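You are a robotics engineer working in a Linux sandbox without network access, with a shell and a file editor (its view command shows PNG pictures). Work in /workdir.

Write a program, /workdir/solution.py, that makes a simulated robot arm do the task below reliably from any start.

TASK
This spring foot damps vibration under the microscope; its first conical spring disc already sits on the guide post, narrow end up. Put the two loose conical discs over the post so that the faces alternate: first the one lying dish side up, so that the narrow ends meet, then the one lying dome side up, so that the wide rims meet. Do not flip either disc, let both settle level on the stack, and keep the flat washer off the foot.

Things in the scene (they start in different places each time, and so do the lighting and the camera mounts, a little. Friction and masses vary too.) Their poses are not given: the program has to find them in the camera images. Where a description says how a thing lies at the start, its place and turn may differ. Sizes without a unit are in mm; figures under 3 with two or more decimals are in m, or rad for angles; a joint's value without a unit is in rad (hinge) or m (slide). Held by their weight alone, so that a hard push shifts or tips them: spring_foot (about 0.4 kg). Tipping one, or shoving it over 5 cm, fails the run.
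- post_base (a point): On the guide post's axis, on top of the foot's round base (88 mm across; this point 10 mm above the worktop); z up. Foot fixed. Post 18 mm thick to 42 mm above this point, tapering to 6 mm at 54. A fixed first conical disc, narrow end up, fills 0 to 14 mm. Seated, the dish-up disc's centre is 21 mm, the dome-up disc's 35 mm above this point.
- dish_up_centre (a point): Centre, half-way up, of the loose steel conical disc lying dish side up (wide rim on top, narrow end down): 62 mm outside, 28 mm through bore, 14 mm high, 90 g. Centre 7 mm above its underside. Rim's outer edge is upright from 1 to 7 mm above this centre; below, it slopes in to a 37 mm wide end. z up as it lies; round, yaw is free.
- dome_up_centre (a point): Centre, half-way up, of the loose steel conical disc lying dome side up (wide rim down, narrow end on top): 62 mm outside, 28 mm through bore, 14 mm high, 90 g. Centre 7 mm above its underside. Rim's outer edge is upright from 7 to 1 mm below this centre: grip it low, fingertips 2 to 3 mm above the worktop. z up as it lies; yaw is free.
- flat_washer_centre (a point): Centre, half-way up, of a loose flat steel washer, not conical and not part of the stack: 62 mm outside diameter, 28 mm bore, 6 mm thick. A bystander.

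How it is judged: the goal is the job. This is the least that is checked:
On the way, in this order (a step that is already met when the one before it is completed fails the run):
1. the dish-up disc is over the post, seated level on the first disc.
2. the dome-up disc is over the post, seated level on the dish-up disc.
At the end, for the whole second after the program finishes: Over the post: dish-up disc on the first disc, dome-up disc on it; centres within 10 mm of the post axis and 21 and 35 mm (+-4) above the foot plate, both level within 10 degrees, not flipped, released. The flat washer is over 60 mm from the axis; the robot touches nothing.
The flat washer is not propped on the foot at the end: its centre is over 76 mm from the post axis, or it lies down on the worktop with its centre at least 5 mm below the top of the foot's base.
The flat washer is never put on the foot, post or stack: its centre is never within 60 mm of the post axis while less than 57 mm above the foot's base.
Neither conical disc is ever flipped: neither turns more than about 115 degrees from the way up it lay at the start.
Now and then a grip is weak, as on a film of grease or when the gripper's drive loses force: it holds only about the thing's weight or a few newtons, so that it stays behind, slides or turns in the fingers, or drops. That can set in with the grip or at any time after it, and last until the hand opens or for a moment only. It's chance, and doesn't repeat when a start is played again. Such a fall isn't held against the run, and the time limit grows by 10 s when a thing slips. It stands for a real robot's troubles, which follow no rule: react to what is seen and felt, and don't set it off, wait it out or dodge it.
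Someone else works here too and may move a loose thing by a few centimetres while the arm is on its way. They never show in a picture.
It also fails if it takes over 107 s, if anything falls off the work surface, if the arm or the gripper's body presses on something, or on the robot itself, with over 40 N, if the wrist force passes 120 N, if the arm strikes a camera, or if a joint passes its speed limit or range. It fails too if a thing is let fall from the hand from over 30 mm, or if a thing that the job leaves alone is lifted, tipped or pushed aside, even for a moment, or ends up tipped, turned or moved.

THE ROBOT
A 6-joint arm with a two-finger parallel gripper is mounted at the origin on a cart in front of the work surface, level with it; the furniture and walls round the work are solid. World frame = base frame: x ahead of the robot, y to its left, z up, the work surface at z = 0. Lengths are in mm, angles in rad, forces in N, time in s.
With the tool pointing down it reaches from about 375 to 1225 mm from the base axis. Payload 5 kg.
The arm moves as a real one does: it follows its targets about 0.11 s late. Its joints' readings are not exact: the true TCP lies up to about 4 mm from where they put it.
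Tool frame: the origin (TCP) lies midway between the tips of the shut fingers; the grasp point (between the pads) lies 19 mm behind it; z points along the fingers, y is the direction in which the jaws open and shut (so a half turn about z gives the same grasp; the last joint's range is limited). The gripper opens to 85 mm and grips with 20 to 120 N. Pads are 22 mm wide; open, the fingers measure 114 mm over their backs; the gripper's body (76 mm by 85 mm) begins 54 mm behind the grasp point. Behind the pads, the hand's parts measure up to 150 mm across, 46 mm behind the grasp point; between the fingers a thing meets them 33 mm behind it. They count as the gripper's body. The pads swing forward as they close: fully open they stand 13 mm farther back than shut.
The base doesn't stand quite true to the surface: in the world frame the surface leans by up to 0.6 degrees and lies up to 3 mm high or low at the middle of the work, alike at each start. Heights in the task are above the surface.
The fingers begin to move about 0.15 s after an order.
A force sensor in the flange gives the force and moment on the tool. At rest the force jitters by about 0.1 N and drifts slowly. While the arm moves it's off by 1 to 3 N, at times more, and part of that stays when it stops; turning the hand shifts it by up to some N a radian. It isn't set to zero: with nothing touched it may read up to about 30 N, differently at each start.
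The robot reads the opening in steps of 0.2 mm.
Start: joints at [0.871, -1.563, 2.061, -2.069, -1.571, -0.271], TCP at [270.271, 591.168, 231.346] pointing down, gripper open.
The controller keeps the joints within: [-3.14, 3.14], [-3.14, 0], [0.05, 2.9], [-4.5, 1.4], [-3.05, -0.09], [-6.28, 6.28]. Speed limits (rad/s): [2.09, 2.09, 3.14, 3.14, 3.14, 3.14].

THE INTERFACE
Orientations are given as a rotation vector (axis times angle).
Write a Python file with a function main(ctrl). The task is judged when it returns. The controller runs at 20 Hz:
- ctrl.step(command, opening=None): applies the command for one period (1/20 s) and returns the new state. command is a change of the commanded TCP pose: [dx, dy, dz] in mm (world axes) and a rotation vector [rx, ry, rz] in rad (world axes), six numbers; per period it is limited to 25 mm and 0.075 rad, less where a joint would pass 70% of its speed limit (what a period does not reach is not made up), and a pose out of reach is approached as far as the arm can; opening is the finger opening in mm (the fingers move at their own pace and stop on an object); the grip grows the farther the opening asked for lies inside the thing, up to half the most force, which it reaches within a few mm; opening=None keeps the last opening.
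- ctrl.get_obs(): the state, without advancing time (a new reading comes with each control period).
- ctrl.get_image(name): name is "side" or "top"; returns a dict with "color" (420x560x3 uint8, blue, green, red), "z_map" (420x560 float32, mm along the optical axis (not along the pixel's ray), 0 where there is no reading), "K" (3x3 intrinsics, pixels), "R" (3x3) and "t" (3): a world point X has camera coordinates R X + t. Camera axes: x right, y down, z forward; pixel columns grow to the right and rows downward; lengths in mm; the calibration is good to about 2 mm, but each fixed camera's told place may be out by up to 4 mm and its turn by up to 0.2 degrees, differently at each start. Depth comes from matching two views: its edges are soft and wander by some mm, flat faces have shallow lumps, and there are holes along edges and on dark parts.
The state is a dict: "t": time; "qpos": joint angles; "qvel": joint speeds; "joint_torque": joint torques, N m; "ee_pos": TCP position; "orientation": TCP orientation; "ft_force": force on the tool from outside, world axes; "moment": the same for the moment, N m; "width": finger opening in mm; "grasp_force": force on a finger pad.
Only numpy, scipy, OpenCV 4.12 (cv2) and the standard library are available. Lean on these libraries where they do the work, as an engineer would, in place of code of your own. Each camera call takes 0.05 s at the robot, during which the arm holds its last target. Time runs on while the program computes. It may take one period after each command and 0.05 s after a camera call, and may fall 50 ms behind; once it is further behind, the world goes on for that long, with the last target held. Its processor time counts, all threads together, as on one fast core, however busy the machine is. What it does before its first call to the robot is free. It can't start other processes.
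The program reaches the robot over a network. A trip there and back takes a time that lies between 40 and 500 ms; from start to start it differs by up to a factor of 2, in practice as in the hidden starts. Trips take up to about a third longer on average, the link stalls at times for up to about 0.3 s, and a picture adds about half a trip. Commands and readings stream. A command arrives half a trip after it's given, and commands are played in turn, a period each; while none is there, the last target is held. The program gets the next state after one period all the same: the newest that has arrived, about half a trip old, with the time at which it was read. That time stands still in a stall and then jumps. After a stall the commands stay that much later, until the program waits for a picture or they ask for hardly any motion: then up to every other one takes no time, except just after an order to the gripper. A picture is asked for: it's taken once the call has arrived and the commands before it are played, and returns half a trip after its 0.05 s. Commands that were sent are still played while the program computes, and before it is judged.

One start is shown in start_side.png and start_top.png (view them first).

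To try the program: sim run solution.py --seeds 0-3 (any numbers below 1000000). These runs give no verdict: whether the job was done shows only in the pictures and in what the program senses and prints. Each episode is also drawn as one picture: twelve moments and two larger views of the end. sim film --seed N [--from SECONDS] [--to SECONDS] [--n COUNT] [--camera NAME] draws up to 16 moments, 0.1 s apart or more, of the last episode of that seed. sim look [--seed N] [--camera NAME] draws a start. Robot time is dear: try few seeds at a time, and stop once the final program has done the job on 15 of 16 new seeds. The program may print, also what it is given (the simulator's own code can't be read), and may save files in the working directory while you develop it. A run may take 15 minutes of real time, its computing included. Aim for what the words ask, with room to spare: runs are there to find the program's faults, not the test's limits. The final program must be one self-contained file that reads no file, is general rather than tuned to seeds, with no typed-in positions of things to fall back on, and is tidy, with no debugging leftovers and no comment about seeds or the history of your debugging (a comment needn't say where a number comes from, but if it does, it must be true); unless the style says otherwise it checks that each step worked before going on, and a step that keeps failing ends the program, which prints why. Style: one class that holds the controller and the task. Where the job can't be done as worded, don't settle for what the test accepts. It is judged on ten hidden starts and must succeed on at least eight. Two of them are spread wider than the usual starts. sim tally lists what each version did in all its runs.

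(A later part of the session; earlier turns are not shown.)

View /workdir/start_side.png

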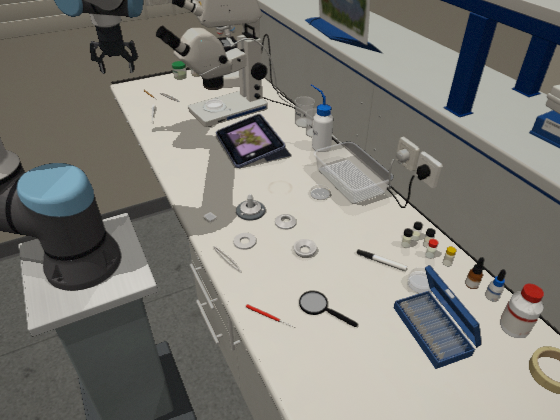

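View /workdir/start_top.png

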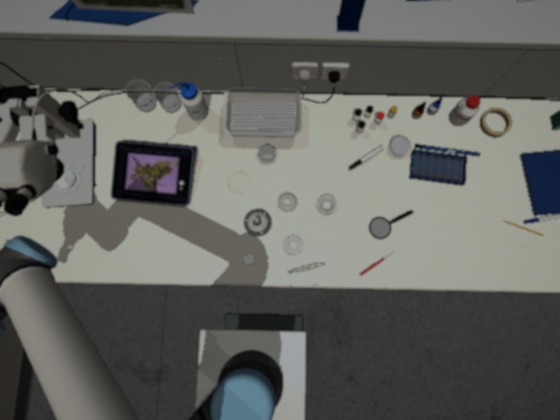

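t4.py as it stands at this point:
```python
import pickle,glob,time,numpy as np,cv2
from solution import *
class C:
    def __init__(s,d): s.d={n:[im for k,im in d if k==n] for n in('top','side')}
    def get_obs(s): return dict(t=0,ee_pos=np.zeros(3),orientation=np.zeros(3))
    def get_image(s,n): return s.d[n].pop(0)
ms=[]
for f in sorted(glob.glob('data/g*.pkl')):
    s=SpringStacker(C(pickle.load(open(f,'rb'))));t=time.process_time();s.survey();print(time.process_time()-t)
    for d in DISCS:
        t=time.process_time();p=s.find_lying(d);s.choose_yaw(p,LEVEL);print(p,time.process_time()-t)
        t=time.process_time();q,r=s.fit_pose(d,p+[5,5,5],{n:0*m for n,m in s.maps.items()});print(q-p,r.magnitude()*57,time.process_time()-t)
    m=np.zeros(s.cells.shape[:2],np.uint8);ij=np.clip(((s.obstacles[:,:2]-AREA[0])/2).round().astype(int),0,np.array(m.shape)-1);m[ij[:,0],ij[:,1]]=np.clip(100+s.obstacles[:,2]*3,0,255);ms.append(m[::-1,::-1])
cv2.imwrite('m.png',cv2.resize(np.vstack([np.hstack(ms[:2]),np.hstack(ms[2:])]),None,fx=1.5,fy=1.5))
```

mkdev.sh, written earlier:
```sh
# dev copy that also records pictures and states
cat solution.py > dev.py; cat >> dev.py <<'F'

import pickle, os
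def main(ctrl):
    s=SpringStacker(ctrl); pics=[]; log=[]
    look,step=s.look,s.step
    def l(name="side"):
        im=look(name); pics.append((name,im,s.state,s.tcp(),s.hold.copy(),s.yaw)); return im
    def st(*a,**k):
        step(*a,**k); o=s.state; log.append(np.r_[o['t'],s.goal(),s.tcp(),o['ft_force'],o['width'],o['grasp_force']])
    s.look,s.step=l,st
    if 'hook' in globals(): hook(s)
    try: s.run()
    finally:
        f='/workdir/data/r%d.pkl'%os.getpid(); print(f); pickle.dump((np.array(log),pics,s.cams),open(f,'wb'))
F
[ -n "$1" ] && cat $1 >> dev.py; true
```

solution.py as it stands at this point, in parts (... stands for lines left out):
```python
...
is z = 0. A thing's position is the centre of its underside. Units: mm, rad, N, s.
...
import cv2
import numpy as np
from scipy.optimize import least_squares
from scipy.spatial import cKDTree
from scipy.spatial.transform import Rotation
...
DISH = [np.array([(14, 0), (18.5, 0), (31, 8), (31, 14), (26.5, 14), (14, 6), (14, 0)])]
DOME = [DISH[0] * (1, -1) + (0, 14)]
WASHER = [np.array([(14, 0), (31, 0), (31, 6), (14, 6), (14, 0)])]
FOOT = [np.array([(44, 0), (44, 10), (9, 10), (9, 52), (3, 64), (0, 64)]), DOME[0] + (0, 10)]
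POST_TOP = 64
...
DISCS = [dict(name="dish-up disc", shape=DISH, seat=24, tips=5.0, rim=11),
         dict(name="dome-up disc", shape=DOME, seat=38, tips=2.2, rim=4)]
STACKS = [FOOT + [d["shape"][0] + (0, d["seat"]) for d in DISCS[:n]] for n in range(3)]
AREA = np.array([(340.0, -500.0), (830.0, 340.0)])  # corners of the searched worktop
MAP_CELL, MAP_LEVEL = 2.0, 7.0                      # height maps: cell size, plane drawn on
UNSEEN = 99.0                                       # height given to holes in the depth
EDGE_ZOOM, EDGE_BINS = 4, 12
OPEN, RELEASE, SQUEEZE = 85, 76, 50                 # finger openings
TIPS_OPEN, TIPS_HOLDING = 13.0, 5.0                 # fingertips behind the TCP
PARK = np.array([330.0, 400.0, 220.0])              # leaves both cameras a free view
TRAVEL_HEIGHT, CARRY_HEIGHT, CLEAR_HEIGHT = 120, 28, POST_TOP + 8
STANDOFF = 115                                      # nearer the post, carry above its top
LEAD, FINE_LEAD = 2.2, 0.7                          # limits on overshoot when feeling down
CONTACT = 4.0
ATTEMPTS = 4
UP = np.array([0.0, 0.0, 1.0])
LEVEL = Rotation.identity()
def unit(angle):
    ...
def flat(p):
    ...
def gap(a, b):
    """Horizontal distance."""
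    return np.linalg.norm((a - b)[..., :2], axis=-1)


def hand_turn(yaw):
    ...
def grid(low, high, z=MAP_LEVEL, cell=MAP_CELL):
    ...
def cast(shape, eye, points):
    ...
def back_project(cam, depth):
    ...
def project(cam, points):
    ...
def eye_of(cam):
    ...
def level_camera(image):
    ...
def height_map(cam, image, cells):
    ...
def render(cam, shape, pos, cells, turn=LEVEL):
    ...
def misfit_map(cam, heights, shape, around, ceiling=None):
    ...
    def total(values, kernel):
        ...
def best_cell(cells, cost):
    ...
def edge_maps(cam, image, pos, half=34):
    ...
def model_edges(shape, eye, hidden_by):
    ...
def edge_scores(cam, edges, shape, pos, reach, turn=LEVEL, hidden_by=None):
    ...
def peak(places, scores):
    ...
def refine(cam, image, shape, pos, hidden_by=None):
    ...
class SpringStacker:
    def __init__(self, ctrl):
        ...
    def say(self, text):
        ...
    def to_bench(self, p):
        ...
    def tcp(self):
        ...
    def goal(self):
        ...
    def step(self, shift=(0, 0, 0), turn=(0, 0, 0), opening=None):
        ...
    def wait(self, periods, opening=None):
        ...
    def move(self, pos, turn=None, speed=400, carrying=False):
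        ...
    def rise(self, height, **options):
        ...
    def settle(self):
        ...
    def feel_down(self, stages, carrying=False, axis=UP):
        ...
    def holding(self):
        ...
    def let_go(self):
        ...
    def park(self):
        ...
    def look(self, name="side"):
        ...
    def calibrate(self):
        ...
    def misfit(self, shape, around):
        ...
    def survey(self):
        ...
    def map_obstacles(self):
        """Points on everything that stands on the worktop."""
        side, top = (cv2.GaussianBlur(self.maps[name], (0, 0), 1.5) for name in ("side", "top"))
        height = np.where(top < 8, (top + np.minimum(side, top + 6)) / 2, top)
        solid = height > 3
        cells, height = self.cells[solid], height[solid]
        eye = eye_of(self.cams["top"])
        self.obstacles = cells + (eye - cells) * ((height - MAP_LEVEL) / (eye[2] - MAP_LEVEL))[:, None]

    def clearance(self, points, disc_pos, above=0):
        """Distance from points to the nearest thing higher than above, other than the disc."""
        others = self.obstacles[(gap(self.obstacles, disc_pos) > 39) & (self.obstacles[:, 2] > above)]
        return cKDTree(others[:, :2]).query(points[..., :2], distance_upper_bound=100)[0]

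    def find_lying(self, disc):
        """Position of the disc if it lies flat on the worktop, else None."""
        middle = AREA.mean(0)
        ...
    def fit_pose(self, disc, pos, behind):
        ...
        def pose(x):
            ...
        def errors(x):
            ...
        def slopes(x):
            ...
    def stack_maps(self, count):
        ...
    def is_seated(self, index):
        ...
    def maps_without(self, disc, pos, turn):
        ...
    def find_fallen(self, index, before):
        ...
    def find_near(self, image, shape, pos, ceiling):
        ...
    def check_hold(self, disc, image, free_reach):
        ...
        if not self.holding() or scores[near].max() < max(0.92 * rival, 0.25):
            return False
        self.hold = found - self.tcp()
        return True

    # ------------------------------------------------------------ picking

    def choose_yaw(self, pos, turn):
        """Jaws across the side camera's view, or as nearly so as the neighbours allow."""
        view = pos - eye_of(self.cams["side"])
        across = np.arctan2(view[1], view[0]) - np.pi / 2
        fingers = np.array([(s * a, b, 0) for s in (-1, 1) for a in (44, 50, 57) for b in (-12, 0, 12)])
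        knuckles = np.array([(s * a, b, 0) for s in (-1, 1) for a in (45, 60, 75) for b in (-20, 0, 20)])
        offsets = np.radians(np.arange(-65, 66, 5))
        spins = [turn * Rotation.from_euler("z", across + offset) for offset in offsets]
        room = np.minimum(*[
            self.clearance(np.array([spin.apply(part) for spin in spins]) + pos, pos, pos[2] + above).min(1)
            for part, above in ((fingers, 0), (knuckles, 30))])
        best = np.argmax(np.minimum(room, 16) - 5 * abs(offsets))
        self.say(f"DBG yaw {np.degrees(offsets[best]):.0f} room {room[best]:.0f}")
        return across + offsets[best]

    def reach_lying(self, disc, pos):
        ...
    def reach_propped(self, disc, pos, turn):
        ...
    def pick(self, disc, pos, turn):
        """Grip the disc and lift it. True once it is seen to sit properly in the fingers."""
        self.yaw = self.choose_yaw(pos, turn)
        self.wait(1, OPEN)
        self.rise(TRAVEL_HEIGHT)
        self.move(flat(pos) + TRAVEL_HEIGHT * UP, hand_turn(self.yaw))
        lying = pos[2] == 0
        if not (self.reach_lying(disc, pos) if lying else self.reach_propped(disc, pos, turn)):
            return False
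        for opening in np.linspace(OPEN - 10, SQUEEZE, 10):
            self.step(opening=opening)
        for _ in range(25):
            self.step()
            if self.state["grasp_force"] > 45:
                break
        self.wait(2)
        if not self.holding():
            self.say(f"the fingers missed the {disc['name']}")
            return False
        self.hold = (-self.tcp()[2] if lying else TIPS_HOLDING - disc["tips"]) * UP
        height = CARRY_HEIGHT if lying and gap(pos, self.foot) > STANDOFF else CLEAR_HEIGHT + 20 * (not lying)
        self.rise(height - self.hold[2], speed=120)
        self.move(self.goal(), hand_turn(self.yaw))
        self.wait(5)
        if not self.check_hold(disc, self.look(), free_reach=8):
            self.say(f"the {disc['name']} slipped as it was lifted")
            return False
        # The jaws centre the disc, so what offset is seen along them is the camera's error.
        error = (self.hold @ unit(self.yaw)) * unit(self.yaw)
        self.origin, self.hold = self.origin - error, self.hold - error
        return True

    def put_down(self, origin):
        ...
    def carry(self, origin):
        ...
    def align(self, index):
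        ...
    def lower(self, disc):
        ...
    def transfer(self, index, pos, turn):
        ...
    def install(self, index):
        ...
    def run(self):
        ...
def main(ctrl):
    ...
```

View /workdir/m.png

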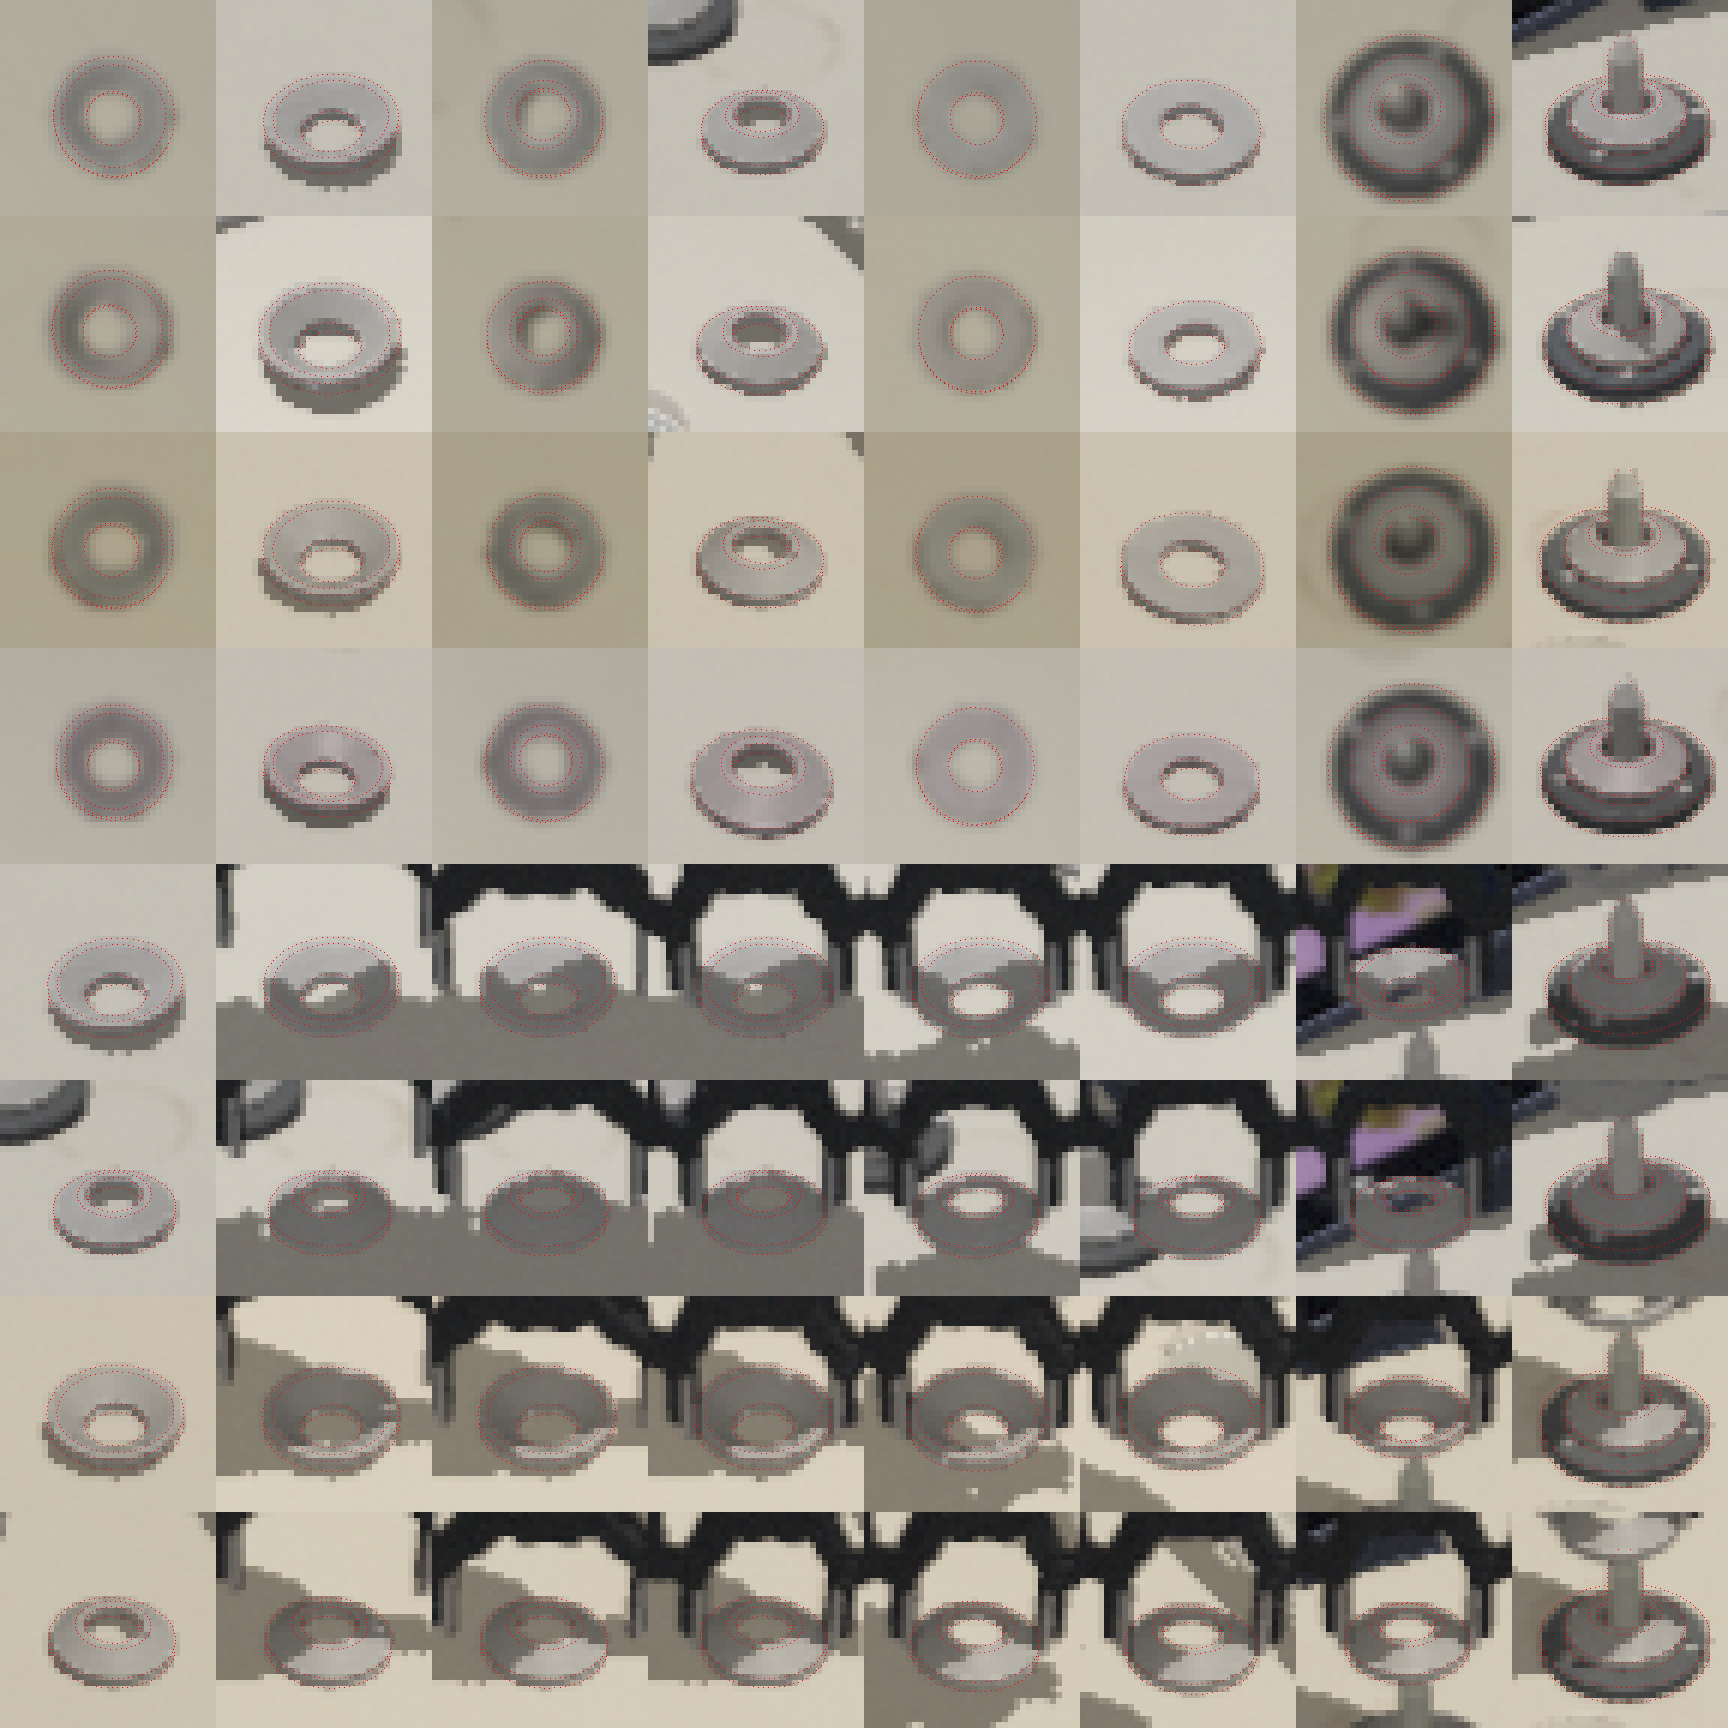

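```bash
cd /workdir; sed -i 's/np.linalg.norm((a - b)\[..., :2\], axis=-1)/np.linalg.norm(a[..., :2] - b[..., :2], axis=-1)/' solution.py; OMP_NUM_THREADS=1 python3 t4.py
```

View /workdir/m.png

```text
  0.0 s  DBG foot [569.6 115.4   0. ] [5.4, 45.2, 128.1]
0.911859854
  0.0 s  DBG lying [ 444. -112.    0.] 5.0 rival [7.6806555]
  0.0 s  DBG yaw 0 room 67
[ 443.78725639 -112.02675758    0.        ] 0.39830392599999986
[ 0.90117249 -0.35632709 -1.1511526 ] 3.539049792044329 0.24482542799999996
  0.0 s  DBG lying [570.  -4.   0.] 3.8 rival [8.851646]
  0.0 s  DBG yaw 0 room 31
[567.80899138  -3.23819819   0.        ] 0.3472183059999998
[ 2.37011931 -0.76845903 -0.70478777] 2.0473323193758546 0.199797609
  0.0 s  DBG foot [569.   68.7   0. ] [5.9, 52.2, 140.5]
0.9017015540000002
  0.0 s  DBG lying [ 450. -204.    0.] 5.0 rival [9.686287]
  0.0 s  DBG yaw 0 room 45
[ 451.6931958  -203.91614527    0.        ] 0.35634138800000015
[-0.53229393  1.03093627 -0.9975655 ] 0.26793861550501835 0.2255198319999998
  0.0 s  DBG lying [666. -86.   0.] 4.2 rival [9.210771]
  0.0 s  DBG yaw 0 room 22
[665.89419693 -85.26676727   0.        ] 0.3463180250000004
[ 2.62751596 -0.10700784 -2.34672659] 3.9818944355872263 0.1758921579999999
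  0.0 s  DBG foot [612.   28.4   0. ] [5.1, 48.8, 135.7]
0.8615953450000005
  0.0 s  DBG lying [ 472. -162.    0.] 3.6 rival [10.239367]
  0.0 s  DBG yaw 0 room 30
[ 470.02110568 -162.98649212    0.        ] 0.3181231809999998
[ 0.9513477  -1.14029993 -0.32855548] 0.8238281210533409 0.20674350300000022
  0.0 s  DBG lying [ 648. -104.    0.] 3.3 rival [7.3420305]
  0.0 s  DBG yaw 0 room 22
[ 646.81395008 -103.23357522    0.        ] 0.3640510299999997
[ 1.46647298 -1.38956404 -1.06933386] 0.9005679818825143 0.20841191400000003
  0.0 s  DBG foot [511.2  40.1   0. ] [3.7, 51.6, 142.8]
0.8690811509999996
  0.0 s  DBG lying [ 618. -114.    0.] 4.7 rival [9.884169]
  0.0 s  DBG yaw 0 room 29
[ 616.32276009 -116.19426826    0.        ] 0.3880028910000002
[-0.08623466  1.10671263 -1.02893564] 1.5065103073787511 0.24674131999999993
  0.0 s  DBG lying [ 522. -248.    0.] 3.9 rival [9.860457]
  0.0 s  DBG yaw 0 room 24
[ 523.46305709 -250.18451109    0.        ] 0.33839226200000105
[-0.24300615 -0.42255157 -0.32994873] 2.717579408974228 0.27546270200000045
```

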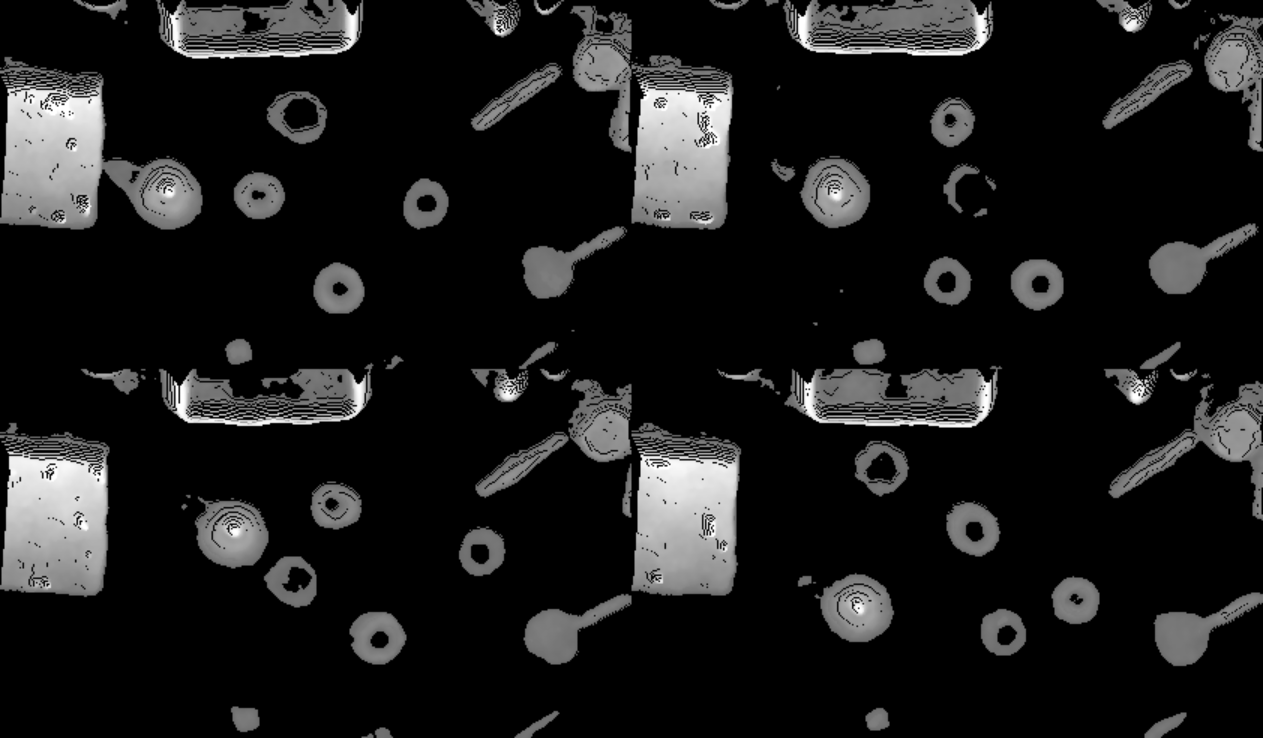

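```bash
cd /workdir; python3 - <<'E'
s=open('solution.py').read()
s=s.replace("solid = height > 3\n","solid = cv2.morphologyEx(np.uint8(height > 2.5), cv2.MORPH_OPEN, np.ones((2, 2))) > 0\n")
s=s.replace('''    def clearance(self, points, disc_pos, above=0):
        """Distance from points to the nearest thing higher than above, other than the disc."""
        others = self.obstacles[(gap(self.obstacles, disc_pos) > 39) & (self.obstacles[:, 2] > above)]''','''    def clearance(self, points, own, above=0):
        """Distance from points to the nearest thing higher than above, other than the disc at own."""
        others = self.obstacles[(gap(self.obstacles, own) > 39) & (self.obstacles[:, 2] > above)]''')
a=s.index("        spins = [turn * Rot");b=s.index("        best = np.argmax(np.minimum(room")
s=s[:a]+'''        spins = [Rotation.from_euler("z", across + offset) for offset in offsets]
        room = np.min([
            self.clearance(np.array([(tilt * spin).apply(part) for spin in spins]) + at, at, at[2] + above).min(1)
            for at, tilt in ((pos, turn), (self.foot + disc["seat"] * UP, LEVEL))
            for part, above in ((fingers, 0), (knuckles, 30))], axis=0)
'''+s[b:]
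s=s.replace("choose_yaw(self, pos, turn)","choose_yaw(self, disc, pos, turn)").replace("self.choose_yaw(pos, turn)","self.choose_yaw(disc, pos, turn)")
s=s.replace("as the neighbours allow.","as disc's and foot's neighbours allow.")
open('solution.py','w').write(s)
E
sed -i 's/choose_yaw(p/choose_yaw(d,p/' t4.py; python3 t4.py | grep yaw; sh mkdev.sh; sim run dev.py --seeds 0-2
```

```text
  0.0 s  DBG yaw -10 room 16
  0.0 s  DBG yaw -5 room 19
  0.0 s  DBG yaw 0 room 28
  0.0 s  DBG yaw 0 room 21
  0.0 s  DBG yaw -40 room 15
  0.0 s  DBG yaw 0 room 20
  0.0 s  DBG yaw -5 room 18
  0.0 s  DBG yaw 0 room 27
seed 0: ran (83.23 s, 2.2 s of it while the program computed)
  peaks (forces smoothed over 0.04 s; joint_speed as a share of its limit): {'wrist_N': 27.25, 'joint_speed': 0.47}
  printed:
      1.9 s  DBG foot [569.7 115.5   0. ] [5.1, 45.4, 127.6]
      1.9 s  DBG lying [ 444. -112.    0.] 4.7 rival [8.440288]
      1.9 s  DBG yaw -15 room 17
      6.8 s  DBG hover [ 0. -0.  0.] 6.9
     14.3 s  DBG touch 4.0
     16.9 s  DBG hold 0.50 rival 0.33 u -3.1 v 0.9 w 58.8 f 64
     20.6 s  DBG hold 0.56 rival 0.45 u -0.8 v -1.3 w 58.8 f 64
     20.6 s  DBG foot moved [0.2 1.1 0. ] 6.8
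     33.1 s  DBG seat 0.2 [-1.3 -0.   4.1]
     38.2 s  DBG foot [569.8 115.8   0. ] [57.5, 6.0, 39.3]
     38.2 s  dish-up disc on the post: 2.0 mm off the axis, +0.3 mm high, 3 degrees
     38.2 s  DBG lying [570.  -4.   0.] 3.4 rival [9.314825]
     38.2 s  DBG yaw 0 room 23
     42.2 s  DBG hover [ 2. -0.  0.] 3.9
     48.5 s  DBG touch 0.0
     51.1 s  DBG hold 0.13 rival 0.27 u -6.7 v 1.4 w 50.0 f 0
     51.1 s  the dome-up disc slipped as it was lifted
     56.6 s  DBG foot [569.7 115.8   0. ] [55.6, 5.9, 38.3]
     56.6 s  DBG lying [568.  -2.   0.] 3.4 rival [7.953126]
     56.6 s  DBG yaw 0 room 32
     60.5 s  DBG hover [4. 0. 0.] 5.5
     65.1 s  DBG hold 0.56 rival 0.39 u 0.2 v -0.6 w 58.2 f 64
     67.8 s  DBG hold 0.54 rival 0.43 u -0.6 v 1.0 w 58.2 f 64
     67.8 s  DBG foot moved [0.8 1.5 0. ] 5.7
     76.3 s  DBG seat 0.2 [-0.9  0.7  4.4]
     81.5 s  DBG foot [569.8 115.9   0. ] [138.8, 35.7, 5.9]
     81.5 s  dome-up disc on the post: 1.7 mm off the axis, -1.1 mm high, 4 degrees
     81.5 s  done: both discs are seated
    /workdir/data/r1464.pkl
seed 1: ran (70.99 s, 1.38 s of it while the program computed)
  peaks (forces smoothed over 0.04 s; joint_speed as a share of its limit): {'wrist_N': 23.71, 'joint_speed': 0.46}
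  printed:
      2.1 s  DBG foot [612.   28.4   0. ] [5.1, 50.3, 138.0]
      2.1 s  DBG lying [ 470. -164.    0.] 4.6 rival [9.947742]
      2.1 s  DBG yaw -40 room 18
      7.2 s  DBG hover [ 2. -2.  0.] 4.9
     15.1 s  DBG touch 4.1
     17.7 s  DBG hold 0.52 rival 0.37 u -3.1 v 0.4 w 58.8 f 64
     21.7 s  DBG hold 0.53 rival 0.48 u 1.1 v -2.5 w 58.8 f 64
     21.7 s  DBG foot moved [-0.2 -0.2  0. ] 6.3
     33.6 s  DBG seat 0.5 [-1.4  0.2  4.3]
     39.2 s  DBG foot [612.4  29.4   0. ] [55.5, 5.4, 41.7]
     39.2 s  dish-up disc on the post: 1.2 mm off the axis, -0.2 mm high, 1 degrees
     39.2 s  DBG lying [ 648. -104.    0.] 3.8 rival [7.5211253]
     39.2 s  DBG yaw 0 room 21
     43.4 s  DBG hover [2. 0. 0.] 5.3
     49.6 s  DBG touch 0.4
     52.2 s  DBG hold 0.60 rival 0.45 u -1.5 v -1.0 w 57.9 f 64
     55.0 s  DBG hold 0.61 rival 0.48 u 0.8 v -1.1 w 57.9 f 64
     55.0 s  DBG foot moved [-0.1 -0.2  0. ] 5.6
     63.7 s  DBG seat 0.2 [-0.4  0.   4.4]
     69.2 s  DBG foot [612.4  29.4   0. ] [148.3, 38.6, 6.4]
     69.2 s  dome-up disc on the post: 0.7 mm off the axis, +1.1 mm high, 2 degrees
     69.2 s  done: both discs are seated
    /workdir/data/r1467.pkl
seed 2: ran (78.98 s, 1.93 s of it while the program computed)
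  peaks (forces smoothed over 0.04 s; joint_speed as a share of its limit): {'wrist_N': 29.5, 'joint_speed': 0.49}; upsets: ['disc_dish_up was moved 19 mm at 5.6 s']
  printed:
      1.8 s  DBG foot [568.9  68.3   0. ] [5.7, 51.3, 138.7]
      1.8 s  DBG lying [ 450. -204.    0.] 4.6 rival [9.327848]
      1.8 s  DBG yaw 0 room 21
      7.3 s  DBG hover [14. -8.  0.] 3.9
      7.3 s  the dish-up disc is no longer where it was seen
     12.8 s  DBG foot [568.9  68.3   0. ] [5.0, 50.2, 136.8]
     12.8 s  DBG lying [ 466. -212.    0.] 3.9 rival [8.17869]
     12.8 s  DBG yaw 15 room 14
     17.1 s  DBG hover [0. 0. 0.] 3.9
     24.0 s  DBG touch 4.7
     26.7 s  DBG hold 0.51 rival 0.44 u 1.1 v 1.6 w 58.8 f 64
     30.6 s  DBG hold 0.70 rival 0.58 u -1.5 v 0.3 w 58.8 f 64
     30.6 s  DBG foot moved [0.3 0.7 0. ] 8.3
     42.3 s  DBG seat -0.6 [-1.5  0.4  5.2]
     47.5 s  DBG foot [569.3  69.4   0. ] [55.7, 10.2, 46.4]
     47.5 s  dish-up disc on the post: 3.4 mm off the axis, +0.6 mm high, 5 degrees
     47.5 s  DBG lying [664. -84.   0.] 4.5 rival [9.832978]
     47.5 s  DBG yaw 0 room 21
     51.6 s  DBG hover [-2.  0.  0.] 6.5
     58.4 s  DBG touch -0.4
     60.9 s  DBG hold 0.59 rival 0.47 u -3.4 v 0.8 w 57.9 f 64
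     63.9 s  DBG hold 0.66 rival 0.51 u 0.2 v -0.2 w 57.9 f 64
     63.9 s  DBG foot moved [0.6 1.5 0. ] 10.0
     72.1 s  DBG seat -0.0 [-0.9  0.5  5.3]
     77.2 s  DBG foot [569.3  69.9   0. ] [139.8, 39.1, 8.1]
     77.2 s  dome-up disc on the post: 2.5 mm off the axis, -0.0 mm high, 3 degrees
     77.2 s  done: both discs are seated
    /workdir/data/r1466.pkl
seed 0 drawn, picture: /workdir/pics/film_9_0.png
seed 1 drawn, picture: /workdir/pics/film_9_1.png
seed 2 drawn, picture: /workdir/pics/film_9_2.png
3 run
```

View /workdir/pics/film_9_2.png

```bash
cd /workdir; python3 -c "
import pickle,numpy as np
np.set_printoptions(suppress=True,precision=2,linewidth=200)
log=pickle.load(open('data/r1464.pkl','rb'))[0]
k=(log[:,0]>48.2)&(log[:,0]<51);print(log[k][:,[0,3,6,7,8,9,10,11]])
k=(log[:,0]>63.2)&(log[:,0]<64.6);print(log[k][:,[0,3,6,7,8,9,10,11]])
k=(log[:,0]>31.5)&(log[:,0]<34.5);print(log[k][:,[0,3,6,7,8,9,10,11]])
"
```

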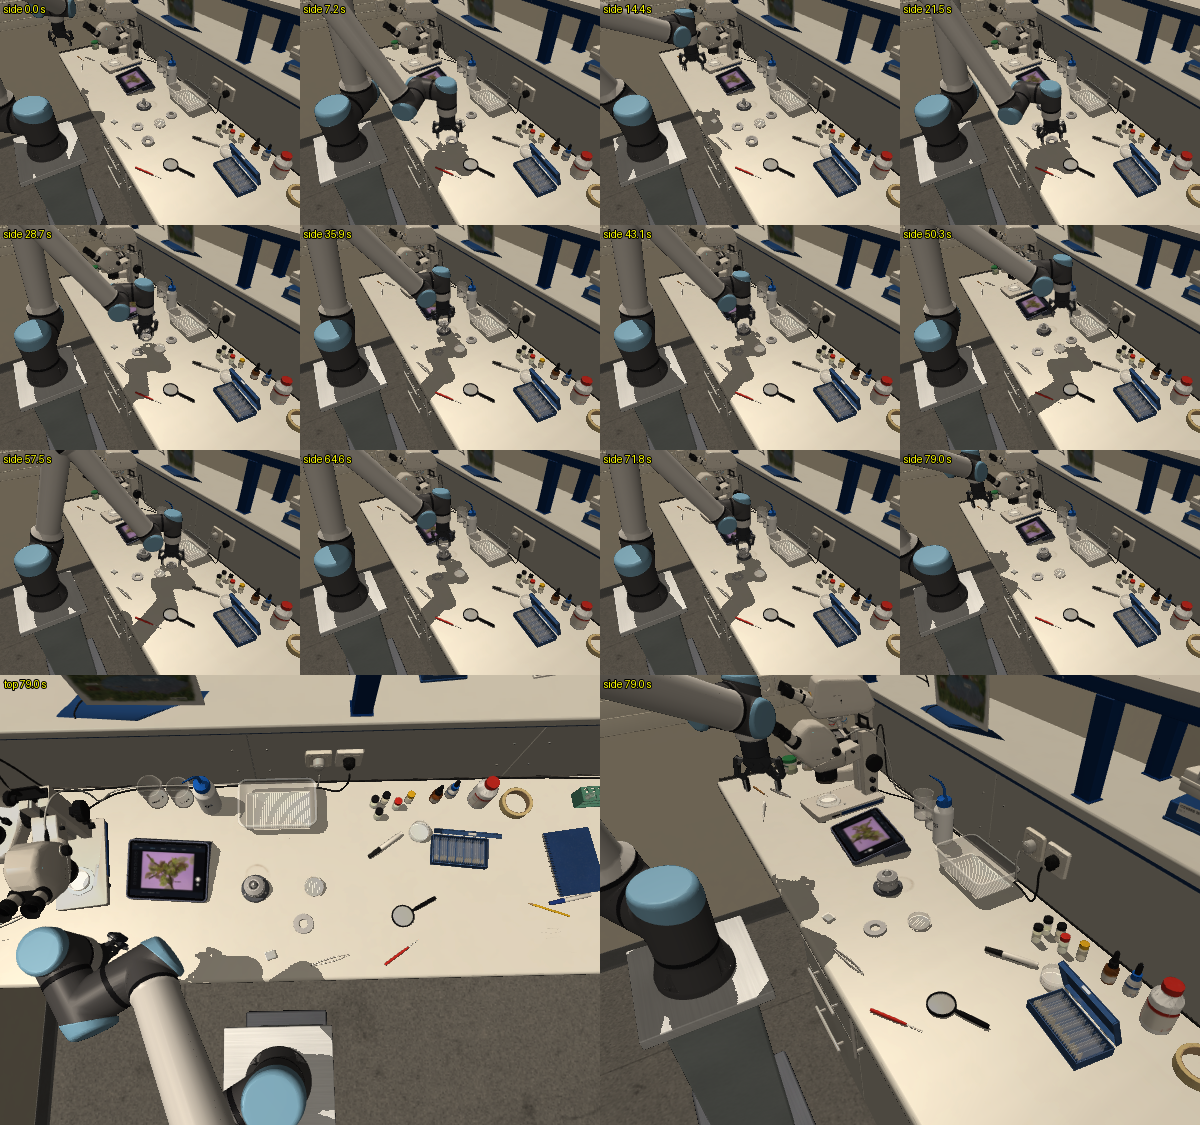

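```text
[[ 48.24 -13.34 -12.73   6.53  12.19 -20.09  85.03   0.  ]
 [ 48.29 -13.43 -12.82   6.75  12.22 -20.19  85.03   0.  ]
 [ 48.32 -13.52 -12.86   6.21  12.04 -19.44  85.03   0.48]
 [ 48.37 -13.56 -12.9    5.22  12.62 -17.34  85.03   1.47]
 [ 48.44 -13.6  -12.95   3.85  12.92 -14.3   85.03   2.94]
 [ 48.49 -12.95 -12.98   3.09  13.14 -12.85  85.03   3.67]
 [ 48.53 -12.03 -13.05   2.16  13.13 -11.54  85.03   4.33]
 [ 48.59  -9.48 -13.09   0.99  13.34  -8.69  85.03   5.71]
 [ 48.64  -6.32 -13.13  -0.24  13.78  -6.41  85.03   6.99]
 [ 48.67  -3.77 -13.15  -0.98  14.12  -4.98  85.03   7.61]
 [ 48.7   -2.8  -13.17  -1.65  14.32  -3.63  85.03   8.31]
 [ 48.75  -2.8  -13.19  -2.3   14.6   -2.1   85.03   9.03]
 [ 48.85  -2.8  -12.96   4.2   13.16 -17.54  85.03   1.4 ]
 [ 48.9   -2.8  -12.32   6.75  12.45 -21.03  85.03   0.  ]
 [ 48.92  -2.8  -11.64   7.11  12.23 -21.34  85.03   0.  ]
 [ 48.98  -2.8   -9.63   7.14  12.11 -20.42  85.03   0.  ]
 [ 49.03  -2.8   -7.18   7.5   12.02 -20.7   85.03   0.  ]
 [ 49.08  -2.8   -5.22   6.69  11.49 -20.39  85.03   0.  ]
 [ 49.14  -2.8   -3.66   5.78  12.95 -20.44  85.03   0.  ]
 [ 49.2   -2.8   -3.02   6.09  12.75 -20.62  85.03   0.  ]
 [ 49.25  -2.8   -2.83   6.37  12.58 -20.8   80.59   0.  ]
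 [ 49.28  -2.8   -2.8    6.39  12.65 -20.89  76.15   0.  ]
 [ 49.33  -2.8   -2.79   6.65  12.75 -21.03  70.37   0.  ]
 [ 49.4   -2.8   -2.79   6.51  12.49 -20.86  66.82   0.  ]
 [ 49.45  -2.8   -2.79   6.52  12.65 -20.76  64.16   0.  ]
 [ 49.45  -2.8   -2.79   6.52  12.65 -20.76  64.16   0.  ]
 [ 49.48  -2.8   -2.79   6.7   12.54 -21.15  62.6    0.  ]
 [ 49.52  -2.8   -2.74  -2.12  14.84   7.21  60.16  25.82]
 [ 49.62  -2.8   -2.11   2.7   14.06  -2.16  58.39  59.76]
 [ 49.67  -2.8   -2.1    3.18  13.96  -2.72  58.39  59.89]
 [ 49.72  -2.8   -2.29   7.97  12.2  -16.79  58.16  67.36]
 [ 49.77  -1.94  -2.46   6.48  11.93 -21.33  59.94  22.75]
 [ 49.82   0.54  -2.7    6.83  12.4  -20.82  61.05   4.78]
 [ 49.87   4.33  -2.74   7.11  12.33 -20.68  61.05   3.59]
 [ 49.94   8.98  -2.76   7.12  12.16 -20.46  61.05   3.44]
 [ 49.98  13.93  -2.76   7.1   11.99 -20.38  61.05   3.44]
 [ 50.02  18.58  -2.77   7.1   12.35 -20.35  61.05   3.43]
 [ 50.09  22.38  -2.76   7.29  12.27 -20.68  61.05   3.43]
 [ 50.14  24.85  -2.61   6.97  12.24 -21.31  61.05   3.33]
 [ 50.19  25.71  -1.78   6.71  12.45 -21.91  61.05   2.91]
 [ 50.23  25.71  -0.23   6.81  12.93 -21.51  61.05   1.8 ]
 [ 50.28  25.71   2.75   7.26  12.04 -21.91  57.28   0.17]
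 [ 50.32  25.71   5.3    7.05  12.59 -21.02  52.39   0.46]
 [ 50.33  25.71   6.71   6.5   12.54 -21.5   50.62   0.  ]
 [ 50.38  25.71  11.21   7.18  12.45 -21.6   49.95   0.  ]
 [ 50.49  25.71  19.99   6.07  12.49 -21.38  49.95   0.  ]
 [ 50.5   25.71  20.54   6.3   12.5  -20.87  49.95   0.  ]]
[[ 63.22  -2.8   -2.8    6.56  12.44 -20.61  85.03   0.  ]
 [ 63.27  -2.8   -2.8    6.54  12.69 -20.73  83.69   0.  ]
 [ 63.36  -2.8   -2.8    6.45  12.46 -20.77  72.15   0.  ]
 [ 63.36  -2.8   -2.8    6.45  12.46 -20.77  72.15   0.  ]
 [ 63.41  -2.8   -2.8    6.63  12.67 -20.6   69.04   0.  ]
 [ 63.5   -2.8   -2.8    6.44  12.48 -20.58  63.94   0.  ]
 [ 63.56  -2.8   -2.8    6.4   12.52 -20.52  63.27   0.  ]
 [ 63.61  -2.8   -2.79   4.35  12.92 -10.27  60.83  10.73]
 [ 63.65  -2.8   -2.41   3.04  13.45  -5.03  59.27  42.28]
 [ 63.7   -2.8   -2.17   2.36  13.64  -2.15  58.39  60.04]
 [ 63.76  -2.8   -2.15   2.66  13.5   -3.01  58.39  60.14]
 [ 63.8   -2.8   -2.15   2.83  13.55  -3.16  58.39  60.16]
 [ 63.85  -1.94  -2.15   2.79  13.68  -3.09  58.39  60.17]
 [ 63.88   0.55  -2.15   2.56  13.48  -2.96  58.39  60.18]
 [ 63.91   4.36  -2.15   2.71  13.34  -3.12  58.39  60.18]
 [ 63.96   9.04  -2.15   2.77  13.49  -3.21  58.39  60.18]
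 [ 64.02  14.01  -2.15   2.78  13.65  -3.21  58.39  60.18]
 [ 64.08  18.69  -2.15   2.8   13.57  -3.21  58.39  60.18]
 [ 64.12  22.5   -2.15   2.71  13.51  -3.21  58.39  60.19]
 [ 64.21  24.99  -2.1    3.99  13.25  -6.16  58.39  60.78]
 [ 64.24  25.85  -1.94   8.02  12.37 -16.23  58.16  62.98]
 [ 64.29  25.85  -1.25   5.95  12.16 -21.9   58.16  64.08]
 [ 64.35  25.85   1.17   5.87  12.56 -21.9   58.16  64.08]
 [ 64.4   25.85   4.64   6.69  12.77 -22.24  58.16  64.09]
 [ 64.46  25.85   9.69   6.52  12.62 -22.33  58.16  64.09]
 [ 64.48  25.85  12.01   6.43  12.26 -22.57  58.16  64.09]
 [ 64.53  25.85  16.52   6.29  12.35 -20.69  58.16  64.09]]
[[ 31.53  26.09  26.51   8.11  11.96 -21.13  58.83  64.31]
 [ 31.58  25.97  26.51   8.01  12.02 -21.25  58.83  64.31]
 [ 31.63  25.85  26.51   8.05  11.88 -21.17  58.83  64.31]
 [ 31.68  25.81  26.51   7.89  11.97 -21.13  58.83  64.31]
 [ 31.72  25.81  26.49   8.02  12.09 -21.14  58.83  64.31]
 [ 31.76  25.79  26.45   7.76  12.13 -21.02  58.83  64.31]
 [ 31.81  25.75  26.36   7.83  12.08 -20.73  58.83  64.31]
 [ 31.82  25.66  26.34   8.12  11.99 -20.86  58.83  64.31]
 [ 31.82  25.64  26.34   8.12  11.99 -20.86  58.83  64.31]
 [ 31.82  25.64  26.34   8.12  11.99 -20.86  58.83  64.31]
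 [ 31.99  25.64  25.94   8.28  11.86 -21.1   58.83  64.31]
 [ 32.04  25.52  25.85   8.3   12.22 -21.18  58.83  64.31]
 [ 32.09  25.4   25.8    8.21  12.03 -21.2   58.83  64.31]
 [ 32.14  25.29  25.78   8.12  11.93 -20.93  58.83  64.31]
 [ 32.21  25.17  25.77   8.13  11.98 -20.89  58.83  64.31]
 [ 32.26  25.07  25.74   8.14  12.04 -20.99  58.83  64.31]
 [ 32.31  25.04  25.68   8.42  11.88 -21.2   58.83  64.31]
 [ 32.38  24.98  25.62   8.05  12.14 -21.14  58.83  64.31]
 [ 32.42  24.92  25.6    8.19  12.16 -20.87  58.83  64.31]
 [ 32.48  24.9   25.57   8.02  12.13 -20.74  58.83  64.31]
 [ 32.52  24.87  25.5    7.93  12.14 -21.05  58.83  64.31]
 [ 32.57  24.8   25.36   7.99  11.99 -20.9   58.83  64.31]
 [ 32.63  24.69  25.17   8.08  11.46 -21.    58.83  64.31]
 [ 32.68  24.57  25.07   7.9   11.57 -20.74  58.83  64.31]
 [ 32.73  24.45  25.     7.91  11.73 -20.8   58.83  64.31]
 [ 32.77  24.34  24.96   8.12  11.77 -20.84  58.83  64.31]
 [ 32.78  24.26  24.94   7.77  11.65 -20.49  58.83  64.31]
 [ 32.83  24.24  24.89   7.66  11.76 -20.68  58.83  64.31]
 [ 32.89  24.19  24.86   7.61  11.74 -20.51  58.83  64.31]
 [ 32.93  24.16  24.82   7.36  11.59 -19.57  58.83  64.39]
 [ 32.97  24.12  24.8    7.17  11.7  -18.74  58.83  64.48]
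 [ 33.02  24.1   24.77   6.66  11.96 -16.88  58.83  64.64]
 [ 33.12  24.77  24.71   6.17  12.37 -12.69  58.83  64.95]
 [ 33.17  24.77  24.69   6.01  12.29 -11.29  58.83  65.09]
 [ 33.24  24.77  24.67   5.9   12.25 -10.59  58.83  65.18]
 [ 33.28  24.77  24.67   5.56  12.28 -10.19  58.83  65.22]
 [ 33.33  24.77  24.66   5.68  12.29  -9.55  58.83  65.27]
 [ 33.38  24.77  24.66   5.5   12.48  -8.84  58.83  65.32]
 [ 33.42  24.77  24.65   5.39  12.25  -8.44  58.83  65.37]
 [ 33.48  24.77  24.69   7.04  12.65 -12.22  58.83  65.01]
 [ 33.53  24.77  24.79   7.94  12.04 -19.07  58.83  64.45]
 [ 33.58  24.77  24.8    8.13  12.2  -19.97  58.83  64.41]
 [ 33.62  24.77  24.81   7.8   12.43 -20.97  59.5   46.92]
 [ 33.67  24.77  24.77   7.9   11.9  -20.28  64.6    0.  ]
 [ 33.72  24.77  24.78   8.07  12.1  -20.53  71.71   0.  ]
 [ 33.76  24.77  24.78   7.84  12.17 -20.43  75.7    0.  ]
 [ 33.83  26.15  24.77   7.98  12.08 -20.6   75.92   0.  ]
 [ 33.88  30.22  24.77   7.75  11.99 -20.55  75.92   0.  ]
 [ 33.9   36.74  24.77   7.97  12.02 -20.51  75.92   0.  ]
 [ 33.95  45.34  24.77   7.8   12.06 -20.45  75.92   0.  ]
 [ 34.03  55.5   24.77   7.64  12.13 -20.53  75.92   0.  ]
 [ 34.08  66.64  24.77   8.11  12.08 -20.48  75.92   0.  ]
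 [ 34.13  78.12  24.77   7.81  12.   -20.56  75.92   0.  ]
 [ 34.18  89.27  24.89   7.73  12.15 -21.06  75.92   0.  ]
 [ 34.23  99.43  25.79   7.83  11.67 -21.83  75.92   0.  ]
 [ 34.24 108.03  26.08   7.98  11.8  -21.73  75.92   0.  ]
 [ 34.27 114.55  27.28   8.04  11.72 -22.36  75.92   0.  ]
 [ 34.32 118.62  31.27   7.96  11.66 -23.88  75.92   0.  ]
 [ 34.39 120.    41.33   6.94  11.49 -22.96  75.92   0.  ]
 [ 34.39 120.    41.33   6.94  11.49 -22.96  75.92   0.  ]
 [ 34.39 120.24  41.33   6.94  11.49 -22.96  75.92   0.  ]]
```

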